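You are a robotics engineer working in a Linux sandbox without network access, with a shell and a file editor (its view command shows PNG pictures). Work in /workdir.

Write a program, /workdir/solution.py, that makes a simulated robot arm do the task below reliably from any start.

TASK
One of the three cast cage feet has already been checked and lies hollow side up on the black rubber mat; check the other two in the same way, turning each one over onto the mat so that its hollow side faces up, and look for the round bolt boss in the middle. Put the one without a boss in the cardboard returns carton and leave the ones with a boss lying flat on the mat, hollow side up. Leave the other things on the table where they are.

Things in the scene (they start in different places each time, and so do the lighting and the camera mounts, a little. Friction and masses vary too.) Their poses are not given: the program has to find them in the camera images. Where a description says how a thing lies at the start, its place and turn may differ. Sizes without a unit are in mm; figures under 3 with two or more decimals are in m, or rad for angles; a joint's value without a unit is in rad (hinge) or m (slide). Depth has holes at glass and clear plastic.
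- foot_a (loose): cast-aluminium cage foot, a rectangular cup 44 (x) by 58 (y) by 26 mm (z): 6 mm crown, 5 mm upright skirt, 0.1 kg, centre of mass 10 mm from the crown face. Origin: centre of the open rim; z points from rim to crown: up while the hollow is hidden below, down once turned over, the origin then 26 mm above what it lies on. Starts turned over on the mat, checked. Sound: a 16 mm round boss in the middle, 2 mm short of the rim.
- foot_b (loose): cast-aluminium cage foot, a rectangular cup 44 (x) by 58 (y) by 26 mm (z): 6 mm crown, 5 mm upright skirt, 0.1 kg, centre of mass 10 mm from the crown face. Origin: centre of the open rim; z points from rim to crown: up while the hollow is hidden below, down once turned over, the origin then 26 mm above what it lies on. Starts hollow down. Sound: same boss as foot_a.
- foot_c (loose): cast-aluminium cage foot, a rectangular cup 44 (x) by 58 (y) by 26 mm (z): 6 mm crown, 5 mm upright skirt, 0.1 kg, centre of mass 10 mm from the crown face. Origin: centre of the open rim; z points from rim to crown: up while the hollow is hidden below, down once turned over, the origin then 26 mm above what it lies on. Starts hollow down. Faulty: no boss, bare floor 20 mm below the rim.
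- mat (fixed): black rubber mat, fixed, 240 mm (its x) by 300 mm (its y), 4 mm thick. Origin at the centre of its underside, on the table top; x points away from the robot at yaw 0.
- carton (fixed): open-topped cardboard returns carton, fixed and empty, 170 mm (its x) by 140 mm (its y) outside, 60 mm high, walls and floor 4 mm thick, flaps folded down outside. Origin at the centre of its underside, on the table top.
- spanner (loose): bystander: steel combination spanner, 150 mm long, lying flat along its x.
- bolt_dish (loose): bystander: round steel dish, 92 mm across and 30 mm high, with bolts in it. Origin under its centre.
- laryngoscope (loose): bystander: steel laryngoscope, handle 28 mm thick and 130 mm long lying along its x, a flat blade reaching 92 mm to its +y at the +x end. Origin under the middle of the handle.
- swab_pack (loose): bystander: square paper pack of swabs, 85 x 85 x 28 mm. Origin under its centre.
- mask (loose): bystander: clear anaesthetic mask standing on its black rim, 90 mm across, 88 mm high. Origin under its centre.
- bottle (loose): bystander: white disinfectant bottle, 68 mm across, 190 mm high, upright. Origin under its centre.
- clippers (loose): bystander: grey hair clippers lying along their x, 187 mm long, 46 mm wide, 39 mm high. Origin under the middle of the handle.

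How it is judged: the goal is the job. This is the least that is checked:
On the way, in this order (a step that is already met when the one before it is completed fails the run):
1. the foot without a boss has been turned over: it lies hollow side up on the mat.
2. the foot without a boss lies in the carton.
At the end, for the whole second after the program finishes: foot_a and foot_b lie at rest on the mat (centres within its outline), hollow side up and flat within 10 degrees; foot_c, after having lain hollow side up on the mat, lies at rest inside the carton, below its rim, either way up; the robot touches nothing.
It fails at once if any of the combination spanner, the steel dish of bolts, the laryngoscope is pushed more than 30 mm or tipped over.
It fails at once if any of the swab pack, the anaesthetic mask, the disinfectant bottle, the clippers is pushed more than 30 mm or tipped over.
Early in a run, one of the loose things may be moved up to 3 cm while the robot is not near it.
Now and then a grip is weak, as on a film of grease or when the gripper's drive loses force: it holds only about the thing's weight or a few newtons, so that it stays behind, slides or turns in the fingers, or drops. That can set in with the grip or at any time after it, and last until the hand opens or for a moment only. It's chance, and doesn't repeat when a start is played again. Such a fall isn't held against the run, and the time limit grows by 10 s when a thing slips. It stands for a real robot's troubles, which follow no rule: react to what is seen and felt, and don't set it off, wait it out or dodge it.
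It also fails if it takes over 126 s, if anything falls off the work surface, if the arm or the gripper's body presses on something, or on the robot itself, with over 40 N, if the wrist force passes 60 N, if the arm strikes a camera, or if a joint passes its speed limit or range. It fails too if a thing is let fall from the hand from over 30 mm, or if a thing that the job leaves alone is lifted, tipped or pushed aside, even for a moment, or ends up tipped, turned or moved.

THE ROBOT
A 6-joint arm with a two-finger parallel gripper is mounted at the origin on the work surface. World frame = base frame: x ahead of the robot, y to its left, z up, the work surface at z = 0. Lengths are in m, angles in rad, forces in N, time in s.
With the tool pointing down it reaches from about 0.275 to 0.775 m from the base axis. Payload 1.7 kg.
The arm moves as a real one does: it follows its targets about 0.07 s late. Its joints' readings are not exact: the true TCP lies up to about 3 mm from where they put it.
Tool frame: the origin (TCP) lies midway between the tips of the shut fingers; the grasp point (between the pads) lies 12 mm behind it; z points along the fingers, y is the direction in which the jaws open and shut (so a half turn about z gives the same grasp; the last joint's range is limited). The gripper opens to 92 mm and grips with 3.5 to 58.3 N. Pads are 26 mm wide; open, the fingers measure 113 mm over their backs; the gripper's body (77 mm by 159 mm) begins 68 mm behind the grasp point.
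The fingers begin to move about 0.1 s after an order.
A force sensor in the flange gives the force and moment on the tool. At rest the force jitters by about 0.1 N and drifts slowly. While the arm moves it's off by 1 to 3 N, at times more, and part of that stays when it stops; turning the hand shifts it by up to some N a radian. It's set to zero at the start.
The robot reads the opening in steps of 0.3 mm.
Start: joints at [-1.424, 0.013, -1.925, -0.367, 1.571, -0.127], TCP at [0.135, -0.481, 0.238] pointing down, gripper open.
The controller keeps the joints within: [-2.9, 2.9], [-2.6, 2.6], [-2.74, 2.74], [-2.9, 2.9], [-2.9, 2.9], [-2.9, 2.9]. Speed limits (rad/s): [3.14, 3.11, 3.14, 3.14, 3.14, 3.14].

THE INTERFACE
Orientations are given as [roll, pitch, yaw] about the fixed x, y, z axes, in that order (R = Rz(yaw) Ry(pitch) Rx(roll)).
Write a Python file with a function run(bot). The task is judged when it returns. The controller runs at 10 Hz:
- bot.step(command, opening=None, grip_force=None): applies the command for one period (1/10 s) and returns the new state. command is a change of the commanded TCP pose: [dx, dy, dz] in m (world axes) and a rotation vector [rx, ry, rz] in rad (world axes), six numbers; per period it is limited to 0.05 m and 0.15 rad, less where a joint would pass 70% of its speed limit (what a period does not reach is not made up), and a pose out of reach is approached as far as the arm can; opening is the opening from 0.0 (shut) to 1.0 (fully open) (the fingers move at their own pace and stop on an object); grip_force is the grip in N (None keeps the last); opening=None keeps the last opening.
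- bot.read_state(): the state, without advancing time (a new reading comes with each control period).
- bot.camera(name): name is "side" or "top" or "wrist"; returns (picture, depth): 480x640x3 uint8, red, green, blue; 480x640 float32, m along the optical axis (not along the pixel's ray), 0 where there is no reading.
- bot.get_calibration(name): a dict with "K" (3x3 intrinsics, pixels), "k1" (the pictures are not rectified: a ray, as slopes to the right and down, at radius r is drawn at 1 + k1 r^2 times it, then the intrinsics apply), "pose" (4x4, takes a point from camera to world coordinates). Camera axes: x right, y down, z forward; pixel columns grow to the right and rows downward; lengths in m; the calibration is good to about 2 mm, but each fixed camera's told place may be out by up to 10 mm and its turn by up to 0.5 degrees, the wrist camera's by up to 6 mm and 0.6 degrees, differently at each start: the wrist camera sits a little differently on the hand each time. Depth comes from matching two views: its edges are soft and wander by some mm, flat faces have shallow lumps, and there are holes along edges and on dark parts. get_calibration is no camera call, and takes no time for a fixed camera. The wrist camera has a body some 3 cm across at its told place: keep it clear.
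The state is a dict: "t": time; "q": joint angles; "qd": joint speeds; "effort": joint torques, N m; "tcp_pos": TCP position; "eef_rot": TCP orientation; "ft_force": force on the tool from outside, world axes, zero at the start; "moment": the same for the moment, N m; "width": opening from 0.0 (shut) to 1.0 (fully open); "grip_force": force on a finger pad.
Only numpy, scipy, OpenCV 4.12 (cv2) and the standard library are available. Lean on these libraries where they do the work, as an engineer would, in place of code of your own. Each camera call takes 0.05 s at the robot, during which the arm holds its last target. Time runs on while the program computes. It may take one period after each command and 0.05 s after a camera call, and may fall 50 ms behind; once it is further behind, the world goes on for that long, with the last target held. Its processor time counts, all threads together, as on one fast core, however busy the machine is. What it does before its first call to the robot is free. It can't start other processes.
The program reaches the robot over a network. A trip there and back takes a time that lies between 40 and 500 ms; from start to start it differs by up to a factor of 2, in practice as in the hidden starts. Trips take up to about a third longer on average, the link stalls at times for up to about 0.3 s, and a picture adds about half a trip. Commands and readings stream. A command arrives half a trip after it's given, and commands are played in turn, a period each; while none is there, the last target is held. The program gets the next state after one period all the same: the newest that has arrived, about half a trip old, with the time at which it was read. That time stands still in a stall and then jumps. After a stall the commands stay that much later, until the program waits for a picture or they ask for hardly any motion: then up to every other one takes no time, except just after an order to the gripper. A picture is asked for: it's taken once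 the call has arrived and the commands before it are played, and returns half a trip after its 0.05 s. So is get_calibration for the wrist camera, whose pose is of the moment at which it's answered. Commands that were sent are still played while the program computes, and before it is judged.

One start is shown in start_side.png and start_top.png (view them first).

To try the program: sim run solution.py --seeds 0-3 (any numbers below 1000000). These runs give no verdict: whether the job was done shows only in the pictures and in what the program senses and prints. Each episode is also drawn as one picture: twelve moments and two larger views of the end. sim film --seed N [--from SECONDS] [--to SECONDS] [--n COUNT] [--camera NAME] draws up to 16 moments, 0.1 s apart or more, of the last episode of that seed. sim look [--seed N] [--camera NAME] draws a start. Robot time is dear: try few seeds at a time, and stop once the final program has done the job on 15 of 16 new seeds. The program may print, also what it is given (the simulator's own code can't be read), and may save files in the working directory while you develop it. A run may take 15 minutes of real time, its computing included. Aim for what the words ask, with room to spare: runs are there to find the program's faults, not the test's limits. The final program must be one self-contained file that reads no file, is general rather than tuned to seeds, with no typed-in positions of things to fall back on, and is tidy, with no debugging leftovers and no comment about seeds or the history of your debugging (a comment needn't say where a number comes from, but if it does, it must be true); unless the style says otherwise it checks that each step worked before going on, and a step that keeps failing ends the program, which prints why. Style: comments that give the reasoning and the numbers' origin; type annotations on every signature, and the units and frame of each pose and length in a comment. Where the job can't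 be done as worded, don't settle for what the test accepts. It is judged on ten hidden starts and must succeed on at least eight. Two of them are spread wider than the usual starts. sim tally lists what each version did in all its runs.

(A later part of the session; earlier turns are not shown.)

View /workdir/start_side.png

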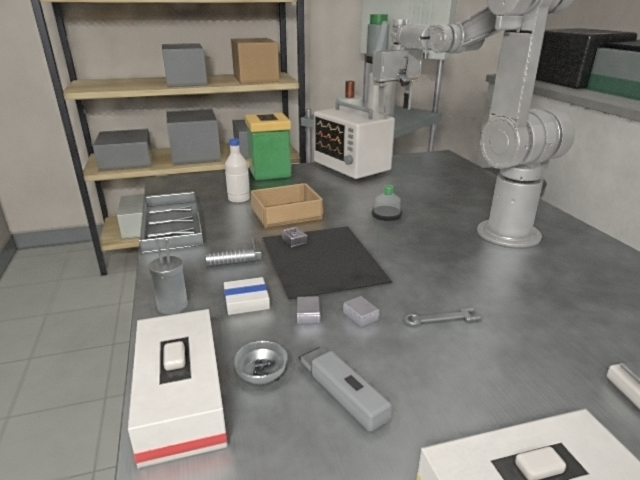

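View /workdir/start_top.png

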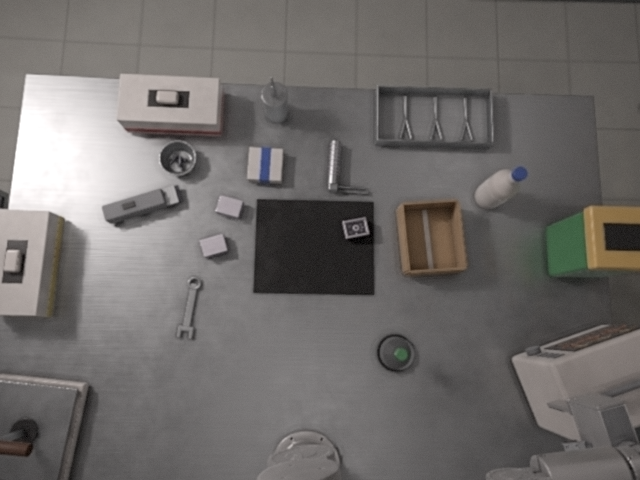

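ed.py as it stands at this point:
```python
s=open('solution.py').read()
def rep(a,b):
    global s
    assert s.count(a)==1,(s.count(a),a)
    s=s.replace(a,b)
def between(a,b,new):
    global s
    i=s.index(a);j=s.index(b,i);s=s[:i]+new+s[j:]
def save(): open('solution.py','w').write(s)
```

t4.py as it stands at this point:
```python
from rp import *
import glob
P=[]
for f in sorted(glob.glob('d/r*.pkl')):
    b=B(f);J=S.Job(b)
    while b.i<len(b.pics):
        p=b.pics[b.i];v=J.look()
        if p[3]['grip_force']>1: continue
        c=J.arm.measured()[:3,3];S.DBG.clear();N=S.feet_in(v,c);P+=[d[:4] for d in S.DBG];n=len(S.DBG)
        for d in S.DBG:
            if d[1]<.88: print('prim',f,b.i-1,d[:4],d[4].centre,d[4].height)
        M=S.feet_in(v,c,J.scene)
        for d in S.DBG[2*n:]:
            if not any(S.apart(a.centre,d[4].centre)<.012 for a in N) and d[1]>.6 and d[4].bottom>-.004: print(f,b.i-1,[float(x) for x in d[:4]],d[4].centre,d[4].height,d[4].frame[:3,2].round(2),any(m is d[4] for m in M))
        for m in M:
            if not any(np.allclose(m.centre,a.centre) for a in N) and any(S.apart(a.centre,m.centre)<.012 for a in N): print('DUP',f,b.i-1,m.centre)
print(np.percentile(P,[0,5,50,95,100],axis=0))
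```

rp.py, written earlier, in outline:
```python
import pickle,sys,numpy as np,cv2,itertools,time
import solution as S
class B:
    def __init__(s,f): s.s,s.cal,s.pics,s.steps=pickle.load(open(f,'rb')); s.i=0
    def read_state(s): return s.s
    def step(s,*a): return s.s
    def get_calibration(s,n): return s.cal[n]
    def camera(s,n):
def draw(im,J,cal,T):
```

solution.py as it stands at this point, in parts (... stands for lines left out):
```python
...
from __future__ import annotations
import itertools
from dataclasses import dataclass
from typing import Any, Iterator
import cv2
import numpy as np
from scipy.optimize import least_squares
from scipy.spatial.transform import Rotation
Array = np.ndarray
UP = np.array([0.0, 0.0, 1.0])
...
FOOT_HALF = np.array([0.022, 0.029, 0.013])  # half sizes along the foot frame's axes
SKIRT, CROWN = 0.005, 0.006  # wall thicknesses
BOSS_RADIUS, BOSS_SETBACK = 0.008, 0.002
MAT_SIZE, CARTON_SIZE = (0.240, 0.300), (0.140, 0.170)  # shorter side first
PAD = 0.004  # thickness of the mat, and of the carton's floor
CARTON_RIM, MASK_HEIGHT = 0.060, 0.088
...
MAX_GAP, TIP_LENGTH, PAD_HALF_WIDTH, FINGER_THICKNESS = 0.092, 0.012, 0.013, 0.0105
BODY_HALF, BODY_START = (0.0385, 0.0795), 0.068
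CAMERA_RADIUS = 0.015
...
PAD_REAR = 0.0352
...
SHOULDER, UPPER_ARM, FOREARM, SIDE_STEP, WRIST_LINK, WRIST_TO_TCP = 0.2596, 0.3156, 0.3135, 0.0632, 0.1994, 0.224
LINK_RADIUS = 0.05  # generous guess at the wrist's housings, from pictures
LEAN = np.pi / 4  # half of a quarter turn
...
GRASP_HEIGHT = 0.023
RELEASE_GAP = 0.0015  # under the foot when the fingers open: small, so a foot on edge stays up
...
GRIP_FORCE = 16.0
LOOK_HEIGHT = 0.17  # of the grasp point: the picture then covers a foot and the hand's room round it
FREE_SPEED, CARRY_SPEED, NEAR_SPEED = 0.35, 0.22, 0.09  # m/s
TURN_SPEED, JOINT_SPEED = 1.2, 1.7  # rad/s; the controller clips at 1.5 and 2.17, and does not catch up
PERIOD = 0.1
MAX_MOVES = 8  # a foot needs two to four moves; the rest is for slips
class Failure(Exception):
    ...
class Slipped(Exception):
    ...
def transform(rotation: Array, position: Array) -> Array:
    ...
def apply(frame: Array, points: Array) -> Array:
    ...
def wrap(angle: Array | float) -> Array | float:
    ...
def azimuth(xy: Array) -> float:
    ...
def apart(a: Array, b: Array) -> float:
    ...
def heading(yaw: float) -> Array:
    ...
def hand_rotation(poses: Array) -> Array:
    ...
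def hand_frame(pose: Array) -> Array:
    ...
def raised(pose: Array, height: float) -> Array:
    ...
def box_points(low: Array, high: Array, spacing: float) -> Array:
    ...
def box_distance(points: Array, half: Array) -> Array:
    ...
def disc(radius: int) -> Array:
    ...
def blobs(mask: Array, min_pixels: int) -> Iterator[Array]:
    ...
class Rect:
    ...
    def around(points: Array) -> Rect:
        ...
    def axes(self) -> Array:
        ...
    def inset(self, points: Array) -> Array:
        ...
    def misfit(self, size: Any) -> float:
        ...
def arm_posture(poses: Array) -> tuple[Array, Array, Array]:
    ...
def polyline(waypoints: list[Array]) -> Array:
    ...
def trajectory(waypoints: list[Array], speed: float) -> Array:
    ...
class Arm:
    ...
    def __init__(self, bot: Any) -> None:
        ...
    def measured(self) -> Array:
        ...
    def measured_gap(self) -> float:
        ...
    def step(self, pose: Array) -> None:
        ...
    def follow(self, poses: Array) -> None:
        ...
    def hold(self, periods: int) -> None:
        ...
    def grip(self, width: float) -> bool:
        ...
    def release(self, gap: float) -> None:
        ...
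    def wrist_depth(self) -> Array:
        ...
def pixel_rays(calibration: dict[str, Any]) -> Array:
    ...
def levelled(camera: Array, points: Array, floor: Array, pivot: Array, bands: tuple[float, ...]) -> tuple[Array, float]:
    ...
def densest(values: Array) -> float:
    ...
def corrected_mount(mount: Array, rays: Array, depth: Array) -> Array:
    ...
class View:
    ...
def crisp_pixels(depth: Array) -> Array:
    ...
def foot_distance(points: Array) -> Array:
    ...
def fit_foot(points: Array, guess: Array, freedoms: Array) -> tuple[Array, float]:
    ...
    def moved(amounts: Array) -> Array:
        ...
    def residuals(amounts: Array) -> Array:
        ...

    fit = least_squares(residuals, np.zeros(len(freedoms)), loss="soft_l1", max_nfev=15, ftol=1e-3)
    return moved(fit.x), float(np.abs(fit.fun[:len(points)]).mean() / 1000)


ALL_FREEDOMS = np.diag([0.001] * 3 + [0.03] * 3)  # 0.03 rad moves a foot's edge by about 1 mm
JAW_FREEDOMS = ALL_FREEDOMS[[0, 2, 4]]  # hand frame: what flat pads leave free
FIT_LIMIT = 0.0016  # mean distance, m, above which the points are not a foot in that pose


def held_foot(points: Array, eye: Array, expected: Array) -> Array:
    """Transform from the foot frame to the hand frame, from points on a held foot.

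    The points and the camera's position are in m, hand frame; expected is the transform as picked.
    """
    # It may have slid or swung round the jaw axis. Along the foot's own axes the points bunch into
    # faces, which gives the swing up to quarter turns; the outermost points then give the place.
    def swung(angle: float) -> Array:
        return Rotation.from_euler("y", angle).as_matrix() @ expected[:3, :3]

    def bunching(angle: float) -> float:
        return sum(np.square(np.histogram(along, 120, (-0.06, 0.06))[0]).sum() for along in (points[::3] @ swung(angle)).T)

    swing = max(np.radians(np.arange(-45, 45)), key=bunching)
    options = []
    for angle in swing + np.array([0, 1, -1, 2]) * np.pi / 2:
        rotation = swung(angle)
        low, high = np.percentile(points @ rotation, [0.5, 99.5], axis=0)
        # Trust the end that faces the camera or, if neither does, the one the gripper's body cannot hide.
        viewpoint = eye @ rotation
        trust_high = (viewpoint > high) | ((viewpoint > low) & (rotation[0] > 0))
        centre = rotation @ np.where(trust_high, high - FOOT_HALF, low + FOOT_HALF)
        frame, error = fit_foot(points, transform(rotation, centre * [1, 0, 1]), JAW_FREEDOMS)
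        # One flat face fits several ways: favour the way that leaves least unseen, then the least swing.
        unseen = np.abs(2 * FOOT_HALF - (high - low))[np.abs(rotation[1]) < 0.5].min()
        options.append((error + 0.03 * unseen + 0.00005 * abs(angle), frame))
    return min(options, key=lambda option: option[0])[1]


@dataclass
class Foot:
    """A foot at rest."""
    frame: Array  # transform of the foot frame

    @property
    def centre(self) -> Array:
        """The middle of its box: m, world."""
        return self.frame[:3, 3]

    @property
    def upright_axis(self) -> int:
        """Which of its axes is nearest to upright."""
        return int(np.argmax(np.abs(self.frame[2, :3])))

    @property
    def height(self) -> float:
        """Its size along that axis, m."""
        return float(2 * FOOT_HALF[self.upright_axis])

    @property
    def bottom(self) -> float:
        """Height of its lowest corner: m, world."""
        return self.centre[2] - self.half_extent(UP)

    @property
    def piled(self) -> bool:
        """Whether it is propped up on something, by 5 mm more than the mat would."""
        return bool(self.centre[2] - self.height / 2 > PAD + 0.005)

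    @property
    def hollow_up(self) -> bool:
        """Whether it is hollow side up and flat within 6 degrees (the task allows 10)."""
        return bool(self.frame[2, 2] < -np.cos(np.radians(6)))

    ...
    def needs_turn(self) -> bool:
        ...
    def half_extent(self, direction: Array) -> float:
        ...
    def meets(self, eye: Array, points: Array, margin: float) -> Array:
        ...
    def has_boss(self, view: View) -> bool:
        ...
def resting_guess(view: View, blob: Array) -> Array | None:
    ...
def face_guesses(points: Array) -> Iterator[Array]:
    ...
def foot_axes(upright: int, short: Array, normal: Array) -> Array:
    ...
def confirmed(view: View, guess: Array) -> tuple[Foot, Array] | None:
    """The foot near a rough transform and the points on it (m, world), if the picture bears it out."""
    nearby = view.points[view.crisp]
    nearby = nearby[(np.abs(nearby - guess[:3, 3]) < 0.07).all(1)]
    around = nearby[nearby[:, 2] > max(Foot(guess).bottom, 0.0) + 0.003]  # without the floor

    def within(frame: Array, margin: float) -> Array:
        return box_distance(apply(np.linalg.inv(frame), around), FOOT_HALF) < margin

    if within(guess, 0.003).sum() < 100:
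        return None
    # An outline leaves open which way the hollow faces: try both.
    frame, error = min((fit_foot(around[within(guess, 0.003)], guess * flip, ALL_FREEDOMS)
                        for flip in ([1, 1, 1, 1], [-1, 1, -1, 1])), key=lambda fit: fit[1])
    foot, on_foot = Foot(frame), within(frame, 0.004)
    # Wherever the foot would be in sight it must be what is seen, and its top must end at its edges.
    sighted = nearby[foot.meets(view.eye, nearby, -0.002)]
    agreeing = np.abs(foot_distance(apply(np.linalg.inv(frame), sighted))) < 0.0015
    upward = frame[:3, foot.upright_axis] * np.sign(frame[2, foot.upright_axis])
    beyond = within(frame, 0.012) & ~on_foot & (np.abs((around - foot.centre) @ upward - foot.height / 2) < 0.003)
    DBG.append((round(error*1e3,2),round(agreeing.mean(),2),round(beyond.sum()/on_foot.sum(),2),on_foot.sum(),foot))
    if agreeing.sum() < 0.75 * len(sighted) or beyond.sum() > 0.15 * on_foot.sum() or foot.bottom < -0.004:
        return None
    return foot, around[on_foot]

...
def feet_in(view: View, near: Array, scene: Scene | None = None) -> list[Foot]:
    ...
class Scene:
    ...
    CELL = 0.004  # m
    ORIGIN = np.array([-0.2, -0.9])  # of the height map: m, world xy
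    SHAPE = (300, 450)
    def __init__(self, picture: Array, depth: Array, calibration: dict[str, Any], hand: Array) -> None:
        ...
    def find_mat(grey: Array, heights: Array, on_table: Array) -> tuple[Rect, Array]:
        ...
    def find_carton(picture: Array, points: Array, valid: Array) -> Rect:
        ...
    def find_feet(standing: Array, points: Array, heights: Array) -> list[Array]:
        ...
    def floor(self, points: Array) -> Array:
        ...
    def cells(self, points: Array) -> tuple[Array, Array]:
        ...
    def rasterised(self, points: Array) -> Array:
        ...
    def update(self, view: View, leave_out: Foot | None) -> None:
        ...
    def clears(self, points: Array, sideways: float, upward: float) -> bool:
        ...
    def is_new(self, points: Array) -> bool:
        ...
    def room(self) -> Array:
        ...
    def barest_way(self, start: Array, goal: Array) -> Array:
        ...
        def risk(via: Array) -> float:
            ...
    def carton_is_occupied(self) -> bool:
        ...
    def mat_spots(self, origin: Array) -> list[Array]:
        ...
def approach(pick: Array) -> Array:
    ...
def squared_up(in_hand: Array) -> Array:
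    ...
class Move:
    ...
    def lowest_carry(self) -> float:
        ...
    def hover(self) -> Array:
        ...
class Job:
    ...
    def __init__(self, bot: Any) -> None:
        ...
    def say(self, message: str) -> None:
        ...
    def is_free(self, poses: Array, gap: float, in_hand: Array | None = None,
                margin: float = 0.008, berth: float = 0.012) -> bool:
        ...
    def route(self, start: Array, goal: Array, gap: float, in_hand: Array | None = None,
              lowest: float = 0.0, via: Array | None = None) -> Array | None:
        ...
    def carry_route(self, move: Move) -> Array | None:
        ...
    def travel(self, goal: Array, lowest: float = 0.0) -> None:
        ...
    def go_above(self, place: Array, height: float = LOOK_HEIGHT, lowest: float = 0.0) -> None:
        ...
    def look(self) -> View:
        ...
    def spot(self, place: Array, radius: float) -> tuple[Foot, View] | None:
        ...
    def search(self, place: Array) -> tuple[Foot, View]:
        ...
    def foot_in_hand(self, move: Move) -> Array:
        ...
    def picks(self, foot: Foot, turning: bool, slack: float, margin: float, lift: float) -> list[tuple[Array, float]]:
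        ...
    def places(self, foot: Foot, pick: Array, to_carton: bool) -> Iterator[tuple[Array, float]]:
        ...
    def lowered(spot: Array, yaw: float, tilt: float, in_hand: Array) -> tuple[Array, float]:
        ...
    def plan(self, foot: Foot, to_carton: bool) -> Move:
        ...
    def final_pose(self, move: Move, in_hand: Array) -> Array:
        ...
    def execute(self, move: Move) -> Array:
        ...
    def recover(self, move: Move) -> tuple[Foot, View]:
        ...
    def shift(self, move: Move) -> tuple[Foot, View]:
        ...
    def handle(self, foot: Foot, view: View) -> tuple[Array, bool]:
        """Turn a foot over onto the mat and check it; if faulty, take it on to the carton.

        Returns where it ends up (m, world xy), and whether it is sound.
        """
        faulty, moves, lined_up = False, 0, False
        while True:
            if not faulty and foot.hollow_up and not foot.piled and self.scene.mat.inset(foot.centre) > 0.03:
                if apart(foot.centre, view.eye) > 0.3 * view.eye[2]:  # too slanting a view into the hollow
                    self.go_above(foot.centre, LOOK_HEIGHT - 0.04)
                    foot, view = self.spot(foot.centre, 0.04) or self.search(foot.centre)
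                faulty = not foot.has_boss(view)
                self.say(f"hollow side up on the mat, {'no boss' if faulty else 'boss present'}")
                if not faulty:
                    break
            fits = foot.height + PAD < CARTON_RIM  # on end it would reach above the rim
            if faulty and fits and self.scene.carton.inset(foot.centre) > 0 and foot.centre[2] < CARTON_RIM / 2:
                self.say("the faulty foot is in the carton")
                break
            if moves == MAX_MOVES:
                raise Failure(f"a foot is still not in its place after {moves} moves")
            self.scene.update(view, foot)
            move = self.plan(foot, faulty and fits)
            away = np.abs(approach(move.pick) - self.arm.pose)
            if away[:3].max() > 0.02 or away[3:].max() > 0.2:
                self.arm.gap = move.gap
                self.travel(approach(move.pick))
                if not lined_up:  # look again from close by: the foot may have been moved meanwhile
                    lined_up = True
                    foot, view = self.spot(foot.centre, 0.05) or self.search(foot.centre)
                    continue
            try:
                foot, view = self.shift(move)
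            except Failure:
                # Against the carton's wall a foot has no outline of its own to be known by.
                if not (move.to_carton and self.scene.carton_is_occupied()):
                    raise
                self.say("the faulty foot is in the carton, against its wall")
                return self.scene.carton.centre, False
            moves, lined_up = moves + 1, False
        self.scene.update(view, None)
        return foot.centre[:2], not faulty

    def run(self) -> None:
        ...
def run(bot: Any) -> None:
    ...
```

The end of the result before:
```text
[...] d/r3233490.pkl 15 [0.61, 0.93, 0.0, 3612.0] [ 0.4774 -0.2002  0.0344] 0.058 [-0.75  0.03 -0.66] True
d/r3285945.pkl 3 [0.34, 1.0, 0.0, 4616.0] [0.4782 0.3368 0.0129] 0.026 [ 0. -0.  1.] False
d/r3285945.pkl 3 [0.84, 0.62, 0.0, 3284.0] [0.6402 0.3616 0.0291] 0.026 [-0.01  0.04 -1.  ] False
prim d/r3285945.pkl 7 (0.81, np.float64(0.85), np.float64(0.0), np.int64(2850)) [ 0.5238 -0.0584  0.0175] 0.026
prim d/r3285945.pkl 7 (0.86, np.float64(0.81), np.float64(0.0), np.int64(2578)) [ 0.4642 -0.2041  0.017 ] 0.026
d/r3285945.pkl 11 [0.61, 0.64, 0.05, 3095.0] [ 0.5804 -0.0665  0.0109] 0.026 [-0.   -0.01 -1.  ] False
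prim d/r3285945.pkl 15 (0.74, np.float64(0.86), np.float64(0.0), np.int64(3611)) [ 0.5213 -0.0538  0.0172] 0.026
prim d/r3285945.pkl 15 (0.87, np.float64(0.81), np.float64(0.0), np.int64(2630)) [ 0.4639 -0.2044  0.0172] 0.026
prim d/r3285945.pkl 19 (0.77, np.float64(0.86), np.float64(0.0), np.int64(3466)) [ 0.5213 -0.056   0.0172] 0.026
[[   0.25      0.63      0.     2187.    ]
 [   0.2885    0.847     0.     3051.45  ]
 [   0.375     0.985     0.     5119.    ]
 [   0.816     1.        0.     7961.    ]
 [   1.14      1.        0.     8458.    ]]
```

```bash
cd /workdir; python3 - <<'E'
from ed import *
between("    # Wherever the foot would","    DBG.append",'''    # Wherever the foot would be in sight it must be what is seen.
    sighted = nearby[foot.meets(view.eye, nearby, -0.002)]
    agreeing = np.abs(foot_distance(apply(np.linalg.inv(frame), sighted))) < 0.0018
    # Its top must be there (any flat patch fits the hollow's floor), and must end at its edges.
    upward = frame[:3, foot.upright_axis] * np.sign(frame[2, foot.upright_axis])
    level_with_top = np.abs((around - foot.centre) @ upward - foot.height / 2) < 0.003
    top, beyond = level_with_top & on_foot, level_with_top & ~on_foot & within(frame, 0.012)
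''')
rep("round(beyond.sum()/on_foot.sum(),2)","round(top.sum()/on_foot.sum(),2)")
rep("    if agreeing.sum() < 0.75 * len(sighted) or beyond.sum() > 0.15 * on_foot.sum() or foot.bottom < -0.004:\n","    if (agreeing.sum() < 0.75 * len(sighted) or top.sum() < 0.05 * on_foot.sum()\n            or beyond.sum() > 0.3 * top.sum() or foot.bottom < -0.004):\n")
rep("    frame, error = min((fit_foot(around","    frame, error = min((fit_foot(around")
save()
E
python3 t4.py
cat > t5.py <<'E'
from rp import *
for f,i in (('d/r3233490.pkl',15),('d/r3043828.pkl',9)):
    b=B(f);J=S.Job(b);b.i=i;v=J.look();H=J.arm.measured();e=S.Rotation.from_matrix(H[:3,:3]*[1,-1,-1]).as_euler('ZYX');J.arm.pose=np.r_[H[:3,3],e[:2]]
    F=S.feet_in(v,H[:3,3],J.scene)[0];print(F.frame,F.piled);J.scene.update(v,F)
    for c in (True,False):
        t=time.time()
        try: m=J.plan(F,c);print(m.pick,m.place,m.gap,J.scene.barest_way(m.pick,m.hover),time.time()-t)
        except S.Failure as e:print(e)
E
python3 t5.py
```

```text
prim d/r2851983.pkl 10 (0.97, np.float64(0.81), np.float64(0.49), np.int64(4288)) [0.5378 0.0349 0.0191] 0.026
prim d/r2851983.pkl 10 (0.91, np.float64(0.86), np.float64(0.29), np.int64(2786)) [ 0.5223 -0.0571  0.0171] 0.026
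prim d/r2851983.pkl 11 (1.05, np.float64(0.81), np.float64(0.47), np.int64(7436)) [0.534  0.0366 0.0197] 0.026
d/r2894076.pkl 3 [0.92, 0.65, 0.0, 3932.0] [0.5757 0.3393 0.0289] 0.026 [ 0.   -0.01 -1.  ] False
d/r2894076.pkl 5 [1.08, 0.68, 0.0, 2211.0] [0.5745 0.3377 0.0284] 0.026 [ 0.01  0.02 -1.  ] False
d/r2894076.pkl 14 [0.97, 0.7, 0.0, 2140.0] [0.5753 0.3385 0.0285] 0.026 [-0.02  0.03 -1.  ] False
d/r3043436.pkl 14 [0.77, 0.65, 0.0, 3623.0] [0.5584 0.0341 0.0109] 0.026 [-0. -0. -1.] False
d/r3043828.pkl 9 [0.66, 0.91, 0.23, 4185.0] [ 0.5326 -0.1551  0.0433] 0.026 [ 0.01  0.02 -1.  ] True
d/r3043828.pkl 10 [0.72, 0.94, 0.3, 4968.0] [ 0.5302 -0.1597  0.0431] 0.026 [ 0.   -0.01 -1.  ] True
d/r3043828.pkl 11 [0.64, 0.92, 0.28, 4408.0] [ 0.5299 -0.1591  0.0433] 0.026 [ 0.01 -0.   -1.  ] True
d/r3118607.pkl 3 [0.58, 0.82, 0.0, 1578.0] [0.6614 0.3545 0.0289] 0.026 [ 0.02  0.04 -1.  ] False
d/r3118607.pkl 5 [0.58, 0.65, 0.0, 2848.0] [ 0.6645 -0.0079  0.0109] 0.026 [ 0.01  0.   -1.  ] False
d/r3118607.pkl 14 [0.69, 0.62, 0.02, 4604.0] [ 0.6649 -0.0325  0.0109] 0.026 [ 0.   -0.01 -1.  ] False
d/r3118607.pkl 14 [0.79, 0.89, 0.01, 5890.0] [ 0.5118 -0.0724  0.011 ] 0.026 [ 0.    0.02 -1.  ] False
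d/r3169079.pkl 8 [0.67, 0.65, 0.0, 4254.0] [0.669  0.4104 0.029 ] 0.026 [-0.01  0.02 -1.  ] False
d/r3169079.pkl 11 [0.62, 0.77, 0.0, 3685.0] [ 0.582  -0.1944  0.0107] 0.026 [ 0.  0. -1.] False
d/r3233490.pkl 14 [0.52, 0.96, 0.44, 6605.0] [ 0.501  -0.0197  0.0168] 0.026 [-0.  0. -1.] True
prim d/r3233490.pkl 15 (1.14, np.float64(0.74), np.float64(0.38), np.int64(2187)) [ 0.4641 -0.1997  0.0304] 0.058
d/r3233490.pkl 15 [0.61, 0.94, 0.37, 3612.0] [ 0.4774 -0.2002  0.0344] 0.058 [-0.75  0.03 -0.66] True
d/r3268357.pkl 3 [1.31, 0.65, 0.12, 5416.0] [0.7094 0.2714 0.0173] 0.026 [-0.15  0.16 -0.98] False
d/r3285945.pkl 3 [0.34, 1.0, 0.77, 4616.0] [0.4782 0.3368 0.0129] 0.026 [ 0. -0.  1.] False
d/r3285945.pkl 3 [0.84, 0.66, 0.0, 3284.0] [0.6402 0.3616 0.0291] 0.026 [-0.01  0.04 -1.  ] False
prim d/r3285945.pkl 7 (0.86, np.float64(0.87), np.float64(0.34), np.int64(2578)) [ 0.4642 -0.2041  0.017 ] 0.026
d/r3285945.pkl 11 [0.61, 0.67, 0.0, 3095.0] [ 0.5804 -0.0665  0.0109] 0.026 [-0.   -0.01 -1.  ] False
prim d/r3285945.pkl 15 (0.87, np.float64(0.87), np.float64(0.33), np.int64(2630)) [ 0.4639 -0.2044  0.0172] 0.026
[[   0.25      0.74      0.2    2187.    ]
 [   0.2885    0.8885    0.26   3051.45  ]
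 [   0.375     0.99      0.7    5119.    ]
 [   0.816     1.        1.     7961.    ]
 [   1.14      1.        1.     8458.    ]]
[[-0.0546 -0.6622 -0.7473  0.4774]
 [-0.9984  0.0449  0.0332 -0.2002]
 [ 0.0116  0.7479 -0.6637  0.0344]
 [ 0.      0.      0.      1.    ]] False
[ 0.4774 -0.2002  0.0344 -0.0547  0.    ] [ 0.524  -0.4955  0.0358  1.5636  0.    ] 0.057999999999999996 [ 0.5652 -0.2771  0.0498  0.4308  0.    ] 0.11996936798095703
[ 0.4774 -0.2002  0.0344 -0.0547  0.    ] [ 0.542  -0.178   0.0358  1.2535  0.    ] 0.057999999999999996 [ 0.5226 -0.1846  0.0704  0.861   0.    ] 0.03848385810852051
[[-0.9968 -0.0793  0.0126  0.5326]
 [-0.0791  0.9967  0.0154 -0.1551]
 [-0.0138  0.0144 -0.9998  0.0433]
 [ 0.      0.      0.      1.    ]] True
[ 0.5326 -0.1551  0.0533  1.65    0.    ] [ 0.4918 -0.4667  0.0289  1.6874  0.    ] 0.068 [ 0.5947 -0.2583  0.0514  1.6612  0.    ] 0.09610724449157715
[ 0.5326 -0.1551  0.0533  1.65    0.    ] [ 0.582  -0.078   0.0289  1.4376  0.    ] 0.068 [ 0.5571 -0.1381  0.0514  1.5863  0.    ] 0.05111265182495117
```

```bash
cd /workdir; python3 - <<'E'
from ed import *
import ed
between("    DBG.append","    if (agreeing","")
rep("\nDBG=[]\n","\n\n")
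rep("0.75 * len(sighted) or top.sum() < 0.05","0.8 * len(sighted) or top.sum() < 0.1")
rep("    frame, error = min((fit_foot(around[within(guess, 0.003)], guess * flip, ALL_FREEDOMS)\n                        for flip in ([1, 1, 1, 1], [-1, 1, -1, 1])), key=lambda fit: fit[1])",
    "    frame, _ = min((fit_foot(around[within(guess, 0.003)], guess * flip, ALL_FREEDOMS)\n                    for flip in ([1, 1, 1, 1], [-1, 1, -1, 1])), key=lambda fit: fit[1])")
rep("FIT_LIMIT = 0.0016  # mean distance, m, above which the points are not a foot in that pose\n","")
between('''    @property
    def piled''','''    @property
    def hollow_up''','''    @property
    def slanted(self) -> bool:
        """Whether no face is within 20 degrees of level; the mat's edge tips it by only half that."""
        return bool(abs(self.frame[2, self.upright_axis]) < np.cos(np.radians(20)))

    @property
    def piled(self) -> bool:
        """Whether it leans against or lies on something other than the table or the mat."""
        return self.slanted or bool(self.bottom > PAD + 0.005)

''')
rep("move = self.plan(foot, faulty and fits)","move = self.plan(foot, faulty and fits and not foot.slanted)")
save()
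E
sim run devi.py --seeds 0-0 >/dev/null 2>&1 --help; cat solution.py wrap.txt inj.txt > devi.py; sim run devi.py --seeds 8-9 | cut -c1-150 | grep -v ' plan '; sim run devi.py --seeds 11-14 | cut -c1-150 | grep -v ' plan '
```

```text
seed 8: ran (71.3 s, 3.13 s of it while the program computed)
  peaks (forces smoothed over 0.04 s; joint_speed as a share of its limit): {'wrist_N': 25.69, 'joint_speed': 0.49}
  printed:
    inject {3: 31, 4: 20}
        5.5 spot d=[-1.93    3.7124] c=[0.4926 0.2224 0.0129] crown=[0. 0. 1.] h=0.026 herr=-0.4
        8.0 spot d=[6.1297 1.7136] c=[0.4988 0.2242 0.0129] crown=[0.01 0.   1.  ] h=0.026 herr=0.2
       12.5 foot_in_hand d=[-1.5504 -0.      3.4531] ang=1.2 F=16.0
       16.6 spot d=[-0.3626  2.4765] c=[ 0.5016 -0.0755  0.0328] crown=[ 0.16  0.99 -0.01] h=0.058 herr=-0.6
       21.2 foot_in_hand d=[0.648  0.     0.9422] ang=0.3 F=16.0
       24.3 spot d=[1.2302 0.5265] c=[ 0.4832 -0.0375  0.017 ] crown=[ 0.01 -0.   -1.  ] h=0.026 herr=-0.8
     24.3 s: hollow side up on the mat, boss present
       26.8 spot d=[18.2154  5.1527] c=[0.3832 0.3258 0.013 ] crown=[-0.  0.  1.] h=0.026 herr=-1.4
       29.1 spot d=[-1.0936  2.7008] c=[0.3821 0.3285 0.0128] crown=[-0.01 -0.    1.  ] h=0.026 herr=0.3
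       33.9 foot_in_hand d=[0.7284 0.     1.1643] ang=-0.2 F=15.9
       37.9 spot d=[-1.6013  3.2396] c=[ 0.4004 -0.0148  0.0327] crown=[ 0.05  1.   -0.01] h=0.058 herr=-0.8
       42.4 foot_in_hand d=[ 0.1284  0.     -0.3619] ang=-0.8 F=15.9
       INJECT at 42.4 [ 0.4018 -0.0263  0.0385]
       45.6 spot d=[1.9241 2.1854] c=[ 0.4039 -0.0158  0.017 ] crown=[-0.  0. -1.] h=0.026 herr=-0.0
     45.6 s: hollow side up on the mat, no boss
       47.0 spot d=[-1.142  0.216] c=[ 0.4028 -0.0156  0.017 ] crown=[-0. -0. -1.] h=0.026 herr=-1.3
       INJECT at 50.0 [ 0.3948 -0.0414  0.1462]
     50.8 s: the fingers closed on nothing; looking for the foot
       52.8 spot d=[-8.6677 31.5334] c=[ 0.3362 -0.1733  0.0153] crown=[ 0.1  -0.01 -1.  ] h=0.026 herr=-0.8
       55.0 spot d=[2.2505 2.0602] c=[ 0.3385 -0.1712  0.0153] crown=[ 0.11  0.   -0.99] h=0.026 herr=-0.7
       60.8 foot_in_hand d=[0.0063 0.     1.1872] ang=0.1 F=15.8
       65.2 spot d=[ 0.4955 -0.9051] c=[ 0.5244 -0.4964  0.0171] crown=[-0.    0.01 -1.  ] h=0.026 herr=-0.0
     65.2 s: the faulty foot is in the carton
       67.8 spot d=[-1.0438  0.6369] c=[ 0.4822 -0.0368  0.0169] crown=[ 0. -0. -1.] h=0.026 herr=-0.8
       69.6 spot d=[ 0.8611 -9.7897] c=[ 0.4351 -0.1893  0.0171] crown=[-0.02 -0.   -1.  ] h=0.026 herr=-0.2
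     69.6 s: done
    d/r3233490.pkl
seed 9: ran (80.99 s, 3.42 s of it while the program computed)
  peaks (forces smoothed over 0.04 s; joint_speed as a share of its limit): {'wrist_N': 2.42, 'joint_speed': 0.51}
  printed:
    inject {2: 19, 4: 18}
        5.6 spot d=[-26.6533  18.334 ] c=[0.3497 0.306  0.013 ] crown=[0. 0. 1.] h=0.026 herr=-1.3
        8.4 spot d=[3.1344 0.8553] c=[0.3528 0.3069 0.0131] crown=[0.   0.01 1.  ] h=0.026 herr=0.1
       13.0 foot_in_hand d=[0.135  0.     2.2486] ang=0.6 F=16.0
       17.1 spot d=[-0.215  2.422] c=[0.5418 0.0244 0.033 ] crown=[-0.04  1.   -0.  ] h=0.058 herr=-1.3
       21.5 foot_in_hand d=[ 1.5355 -0.      0.5139] ang=0.3 F=16.0
       24.5 spot d=[0.4689 1.5129] c=[ 0.6225 -0.0765  0.0171] crown=[ 0.   -0.01 -1.  ] h=0.026 herr=-1.3
     24.5 s: hollow side up on the mat, no boss
       25.9 spot d=[-1.6295  0.5267] c=[ 0.6208 -0.076   0.0169] crown=[-0. -0. -1.] h=0.026 herr=-1.3
       INJECT at 28.7 [ 0.6227 -0.0983  0.1435]
     29.4 s: the fingers closed on nothing; looking for the foot
       31.2 spot d=[-4.9103 21.8166] c=[ 0.622  -0.2277  0.0151] crown=[ 0.    0.06 -1.  ] h=0.026 herr=-1.6
       33.2 spot d=[-1.0655  0.8717] c=[ 0.6209 -0.2269  0.015 ] crown=[-0.01  0.07 -1.  ] h=0.026 herr=-0.4
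       38.4 foot_in_hand d=[-0.7327  0.     -0.9297] ang=0.4 F=16.0
       42.9 spot d=[-2.0391 -2.4734] c=[ 0.4898 -0.4692  0.0171] crown=[-0.01  0.   -1.  ] h=0.026 herr=-1.4
     42.9 s: the faulty foot is in the carton
       46.5 spot d=[-13.2023  -5.93  ] c=[0.4316 0.3983 0.0131] crown=[-0.01  0.    1.  ] h=0.026 herr=-2.7
       50.0 spot d=[0.2842 0.9272] c=[0.4319 0.3992 0.013 ] crown=[-0.01  0.    1.  ] h=0.026 herr=-0.5
       INJECT at 52.9 [0.485  0.3196 0.0646]
     53.6 s: the fingers closed on nothing; looking for the foot
       56.0 spot d=[19.8799 26.9983] c=[0.541  0.2038 0.013 ] crown=[-0.  0.  1.] h=0.026 herr=-1.8
       57.9 spot d=[-1.3715 -1.9057] c=[0.5397 0.2019 0.0131] crown=[0. 0. 1.] h=0.026 herr=-1.0
       66.0 foot_in_hand d=[ 2.1587 -0.      1.5526] ang=0.3 F=15.9
       69.9 spot d=[ 0.3434 -4.0498] c=[0.5423 0.018  0.026 ] crown=[ 0.04 -1.   -0.  ] h=0.044 herr=-0.9
       74.4 foot_in_hand d=[ 0.7782 -0.     -0.727 ] ang=0.1 F=16.0
       77.5 spot d=[ 0.3898 -0.9193] c=[0.5224 0.0211 0.0171] crown=[-0.    0.01 -1.  ] h=0.026 herr=-1.3
     77.5 s: hollow side up on the mat, boss present
       79.3 spot d=[-6.3771 -1.4163] c=[ 0.5293 -0.1564  0.0172] crown=[ 0.01  0.01 -1.  ] h=0.026 herr=-1.4
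     79.3 s: done
    d/r3043828.pkl
seed 8 drawn, picture: /workdir/pics/film_44_8.png
seed 9 drawn, picture: /workdir/pics/film_44_9.png
2 run
seed 11: ran (76.25 s, 2.86 s of it while the program computed)
  peaks (forces smoothed over 0.04 s; joint_speed as a share of its limit): {'wrist_N': 9.8, 'joint_speed': 0.54}
  printed:
    inject {1: 23, 4: 32}
        5.1 spot d=[ 2.2652 -5.8613] c=[0.4734 0.0819 0.013 ] crown=[-0.01  0.    1.  ] h=0.026 herr=-0.8
        7.9 spot d=[4.0242 2.724 ] c=[0.4774 0.0846 0.0129] crown=[-0.    0.01  1.  ] h=0.026 herr=0.1
       14.2 foot_in_hand d=[-1.5854  0.      4.6658] ang=1.4 F=16.0
       17.2 spot d=[0.0427 1.2449] c=[ 0.562  -0.0968  0.0169] crown=[-0.    0.01  1.  ] h=0.026 herr=-1.1
       INJECT at 20.4 [ 0.5727 -0.0934  0.0608]
       21.6 foot_in_hand d=[ 34.3887   0.     -13.9233] ang=-171.1 F=0.0
     21.8 s: the fingers closed on nothing; looking for the foot
       24.5 spot d=[-8.8296 38.1789] c=[ 0.5749 -0.0499  0.0172] crown=[-0.01 -0.   -1.  ] h=0.026 herr=-0.7
       26.4 spot d=[ 3.0579 -1.7479] c=[ 0.5779 -0.0517  0.017 ] crown=[-0.  0. -1.] h=0.026 herr=-1.5
       29.9 foot_in_hand d=[-0.191   0.      0.4269] ang=-0.2 F=15.9
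       32.4 spot d=[ 0.4614 -1.683 ] c=[ 0.5825 -0.0997  0.0171] crown=[ 0.01  0.   -1.  ] h=0.026 herr=-1.2
     32.4 s: hollow side up on the mat, boss present
       34.7 spot d=[ 13.8145 -21.751 ] c=[0.4441 0.2127 0.013 ] crown=[-0. -0.  1.] h=0.026 herr=-0.8
       37.1 spot d=[0.0492 2.7972] c=[0.4442 0.2155 0.013 ] crown=[-0.01  0.01  1.  ] h=0.026 herr=-0.3
       44.2 foot_in_hand d=[-1.1316  0.      0.694 ] ang=0.2 F=15.9
       47.2 spot d=[-0.3847  0.6609] c=[ 0.5616 -0.1973  0.017 ] crown=[-0.    0.01  1.  ] h=0.026 herr=-1.0
       51.8 foot_in_hand d=[ 1.4688 -0.      0.4422] ang=-0.0 F=16.0
       INJECT at 52.0 [ 0.5626 -0.1965  0.0558]
       55.4 spot d=[2.8923 6.5781] c=[ 0.5649 -0.1914  0.0258] crown=[ 0.34  0.94 -0.  ] h=0.044 herr=-0.2
       60.0 foot_in_hand d=[ 0.2447  0.     -0.7494] ang=-1.0 F=16.0
       63.1 spot d=[0.5531 1.4443] c=[ 0.5626 -0.1966  0.0171] crown=[ 0.  0. -1.] h=0.026 herr=-0.9
     63.1 s: hollow side up on the mat, no boss
       64.6 spot d=[0.4627 0.0224] c=[ 0.563  -0.1965  0.017 ] crown=[-0.   -0.01 -1.  ] h=0.026 herr=-0.7
       69.7 foot_in_hand d=[ 0.3779  0.     -0.3134] ang=0.5 F=16.0
       72.3 spot d=[-1.2341 -0.5333] c=[ 0.4576 -0.4533  0.0171] crown=[ 0.    0.01 -1.  ] h=0.026 herr=-1.5
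     72.3 s: the faulty foot is in the carton
       74.5 spot d=[2.0496 1.0174] c=[ 0.6351 -0.2758  0.0171] crown=[ 0.01  0.   -1.  ] h=0.026 herr=-0.9
     74.5 s: done
    d/r2962648.pkl
seed 12: ran (66.0 s, 2.88 s of it while the program computed)
  peaks (forces smoothed over 0.04 s; joint_speed as a share of its limit): {'wrist_N': 2.96, 'joint_speed': 0.53}
  printed:
    inject {0: 24, 2: 13}
        5.5 spot d=[22.0271  9.5684] c=[0.4655 0.2405 0.0127] crown=[-0.01  0.    1.  ] h=0.026 herr=1.4
        7.4 spot d=[0.8816 0.6037] c=[0.4663 0.2411 0.0127] crown=[-0.01  0.    1.  ] h=0.026 herr=0.9
       INJECT at 10.8 [0.451  0.0572 0.0656]
       11.9 foot_in_hand d=[ 11.2085   0.     -12.8875] ang=92.7 F=0.0
     12.1 s: the fingers closed on nothing; looking for the foot
       14.1 spot d=[12.2239 -6.5597] c=[ 0.4746 -0.0248  0.0168] crown=[ 0. -0.  1.] h=0.026 herr=1.4
       16.5 spot d=[-2.6699 -3.1861] c=[ 0.4719 -0.028   0.0167] crown=[0.01 0.   1.  ] h=0.026 herr=0.9
       20.9 foot_in_hand d=[-0.6233  0.      0.9585] ang=-0.3 F=16.0
       24.6 spot d=[ 1.5359 -1.4586] c=[ 0.5035 -0.0195  0.0256] crown=[-0.03 -1.    0.  ] h=0.044 herr=0.5
       INJECT at 26.8 [ 0.5014 -0.0187  0.0294]
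     27.6 s: the fingers closed on nothing; looking for the foot
       29.7 spot d=[-11.3654 -36.2233] c=[ 0.4995 -0.0499  0.0171] crown=[-0.01  0.03 -1.  ] h=0.026 herr=1.6
     29.7 s: hollow side up on the mat, no boss
       31.6 spot d=[ 0.747  -3.1516] c=[ 0.5003 -0.0531  0.0169] crown=[-0.  0. -1.] h=0.026 herr=0.8
       36.3 foot_in_hand d=[-0.2841 -0.      1.9171] ang=-0.2 F=15.9
       38.8 spot d=[-1.0265  0.3273] c=[ 0.3778 -0.344   0.0169] crown=[ 0.    0.01 -1.  ] h=0.026 herr=0.6
     38.8 s: the faulty foot is in the carton
       42.0 spot d=[2.2996 1.3961] c=[0.5386 0.2683 0.0128] crown=[-0.  0.  1.] h=0.026 herr=1.3
       44.9 spot d=[-1.4326 -3.3245] c=[0.5372 0.265  0.0127] crown=[ 0.   -0.01  1.  ] h=0.026 herr=1.0
       49.4 foot_in_hand d=[-1.0014  0.      1.4208] ang=-0.1 F=16.0
       53.4 spot d=[-0.4283 -2.831 ] c=[ 0.5216 -0.0208  0.0324] crown=[-0.02 -1.   -0.01] h=0.058 herr=0.9
       59.5 foot_in_hand d=[-0.8697 -0.      0.6425] ang=-0.6 F=15.9
       62.7 spot d=[2.6625 0.4455] c=[ 0.4247 -0.1376  0.0171] crown=[ 0.02 -0.01 -1.  ] h=0.026 herr=0.9
     62.7 s: hollow side up on the mat, boss present
       64.3 spot d=[6.7022 1.2262] c=[ 0.5349 -0.177   0.017 ] crown=[ 0. -0. -1.] h=0.026 herr=1.2
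     64.3 s: done
    d/r3089649.pkl
seed 13: ran (58.04 s, 1.77 s of it while the program computed)
  peaks (forces smoothed over 0.04 s; joint_speed as a share of its limit): {'wrist_N': 8.8, 'joint_speed': 0.51}
  printed:
    inject {4: 26, 5: 32}
        5.0 spot d=[-0.8828 -4.2519] c=[0.5656 0.0906 0.0129] crown=[ 0. -0.  1.] h=0.026 herr=-0.5
        7.9 spot d=[1.3812 1.0717] c=[0.567  0.0917 0.0129] crown=[ 0. -0.  1.] h=0.026 herr=1.3
       12.3 foot_in_hand d=[ 0.6567 -0.      1.8633] ang=0.1 F=16.0
       16.3 spot d=[0.3543 2.5506] c=[ 0.5424 -0.0754  0.0327] crown=[ 0.15  0.99 -0.01] h=0.058 herr=-0.5
       20.7 foot_in_hand d=[1.0098 0.     0.2692] ang=-0.1 F=16.0
       23.7 spot d=[1.6497 1.4682] c=[ 0.5436 -0.0765  0.017 ] crown=[ 0.01 -0.   -1.  ] h=0.026 herr=-0.9
     23.7 s: hollow side up on the mat, no boss
       25.0 spot d=[-0.3736 -0.1729] c=[ 0.5433 -0.0767  0.017 ] crown=[ 0.01  0.   -1.  ] h=0.026 herr=-1.0
       29.9 foot_in_hand d=[ 0.4836 -0.      0.4276] ang=0.1 F=14.1
       32.3 spot d=[-2.624   0.2778] c=[ 0.4693 -0.4181  0.017 ] crown=[-0.  0. -1.] h=0.026 herr=-0.7
     32.3 s: the faulty foot is in the carton
       36.1 spot d=[ 16.5541 -23.6393] c=[0.474  0.4211 0.013 ] crown=[-0.  0.  1.] h=0.026 herr=-0.5
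       38.2 spot d=[-2.171  -3.1643] c=[0.4718 0.418  0.0128] crown=[-0.01 -0.    1.  ] h=0.026 herr=0.2
       43.6 foot_in_hand d=[0.931  0.     1.7587] ang=0.1 F=16.0
       47.3 spot d=[-0.6698  3.2433] c=[ 0.5613 -0.0548  0.0257] crown=[ 0.09  1.   -0.  ] h=0.044 herr=-0.6
       INJECT at 50.8 [ 0.5612 -0.0645  0.0639]
       51.7 foot_in_hand d=[7.8876 0.     1.4097] ang=3.4 F=0.0
     51.9 s: the fingers closed on nothing; looking for the foot
       54.5 spot d=[-3.9715 -1.4049] c=[ 0.5593 -0.0585  0.0173] crown=[ 0.01  0.02 -1.  ] h=0.026 herr=-0.1
     54.5 s: hollow side up on the mat, boss present
       56.4 spot d=[ 1.8045 -2.6798] c=[ 0.5433 -0.2379  0.017 ] crown=[ 0.01  0.01 -1.  ] h=0.026 herr=-0.6
     56.4 s: done
    d/r3257137.pkl
seed 14: ran (65.03 s, 2.48 s of it while the program computed)
  peaks (forces smoothed over 0.04 s; joint_speed as a share of its limit): {'wrist_N': 8.25, 'joint_speed': 0.52}
  printed:
    inject {4: 17, 2: 16}
        4.8 spot d=[-16.1665  -7.7523] c=[0.5683 0.0889 0.0131] crown=[ 0. -0.  1.] h=0.026 herr=-1.2
        7.4 spot d=[3.1982 1.181 ] c=[0.5715 0.09   0.0129] crown=[0.   0.02 1.  ] h=0.026 herr=0.4
       11.6 foot_in_hand d=[-0.0283  0.      0.8385] ang=0.7 F=16.0
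       15.6 spot d=[-0.6114  2.6647] c=[ 0.4414 -0.0353  0.033 ] crown=[ 0.08  1.   -0.  ] h=0.058 herr=-1.0
       19.9 foot_in_hand d=[0.8025 0.     0.3967] ang=0.5 F=16.0
       22.8 spot d=[0.6328 0.297 ] c=[ 0.4626 -0.0577  0.0171] crown=[ 0.01  0.   -1.  ] h=0.026 herr=-1.1
     22.8 s: hollow side up on the mat, boss present
       24.9 spot d=[  1.0289 -14.5113] c=[0.472  0.2369 0.0132] crown=[ 0. -0.  1.] h=0.026 herr=-2.1
       26.7 spot d=[1.7674 0.5857] c=[0.4738 0.2374 0.0132] crown=[ 0. -0.  1.] h=0.026 herr=0.1
       INJECT at 30.4 [0.4652 0.2392 0.047 ]
     31.1 s: the fingers closed on nothing; looking for the foot
       33.4 spot d=[38.4143 23.0937] c=[0.4568 0.1275 0.0132] crown=[0.01 0.   1.  ] h=0.026 herr=-1.4
       35.6 spot d=[-2.0754  1.6766] c=[0.4547 0.1292 0.013 ] crown=[0.   0.01 1.  ] h=0.026 herr=-0.5
       40.1 foot_in_hand d=[-0.1653  0.      0.2113] ang=-0.3 F=16.0
       43.8 spot d=[-1.8393  3.6458] c=[ 0.3602 -0.0344  0.0259] crown=[ 0.1   0.99 -0.02] h=0.044 herr=-1.1
       INJECT at 46.6 [ 0.361  -0.0382  0.061 ]
     47.4 s: the fingers closed on nothing; looking for the foot
       49.9 spot d=[18.6546 37.1049] c=[ 0.3803 -0.0017  0.0171] crown=[-0.  0. -1.] h=0.026 herr=-1.4
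     49.9 s: hollow side up on the mat, no boss
       51.9 spot d=[ 1.2885 -0.6474] c=[ 0.3815 -0.0023  0.0171] crown=[-0. -0. -1.] h=0.026 herr=-1.7
       57.3 foot_in_hand d=[-0.2194  0.      1.555 ] ang=0.4 F=16.0
       59.7 spot d=[-1.7537 -0.5082] c=[ 0.556  -0.3643  0.0171] crown=[ 0.    0.01 -1.  ] h=0.026 herr=-1.4
     59.7 s: the faulty foot is in the carton
       61.9 spot d=[0.4474 0.827 ] c=[ 0.4631 -0.0569  0.0172] crown=[ 0.01 -0.01 -1.  ] h=0.026 herr=-1.9
       63.5 spot d=[  2.0781 -10.4781] c=[ 0.4379 -0.2077  0.017 ] crown=[ 0. -0. -1.] h=0.026 herr=-1.5
     63.5 s: done
    d/r3220524.pkl
seed 11 drawn, picture: /workdir/pics/film_48_11.png
seed 12 drawn, picture: /workdir/pics/film_48_12.png
seed 13 drawn, picture: /workdir/pics/film_48_13.png
seed 14 drawn, picture: /workdir/pics/film_48_14.png
4 run
```

```bash
cd /workdir; cat > t6.py <<'E'
from rp import *
out=[]
for f in ('d/r3043828.pkl','d/r3233490.pkl','d/r3089649.pkl'):
    b=B(f);J=S.Job(b);row=[]
    while b.i<len(b.pics) and len(row)<4:
        p=b.pics[b.i];v=J.look()
        if p[3]['grip_force']>1: continue
        F=S.feet_in(v,J.arm.measured()[:3,3])[0];J.scene.update(v,F)
        h=J.scene.heights[90:260,130:320];v=cv2.applyColorMap(np.uint8(np.clip(h/.06,0,1)**.5*255),cv2.COLORMAP_TURBO)[::-1,::-1];row.append(cv2.resize(v,None,fx=2.5,fy=2.5,interpolation=0))
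    out.append(np.hstack(row))
cv2.imwrite('m.png',np.vstack(out))
E
python3 t6.py
```

View /workdir/m.png

View /workdir/pics/film_44_8.png

```text
Traceback (most recent call last):
  File "/workdir/t6.py", line 8, in <module>
    F=S.feet_in(v,J.arm.measured()[:3,3])[0];J.scene.update(v,F)
      ~~~~~~~~~~~~~~~~~~~~~~~~~~~~~~~~~~~^^^
IndexError: list index out of range
```

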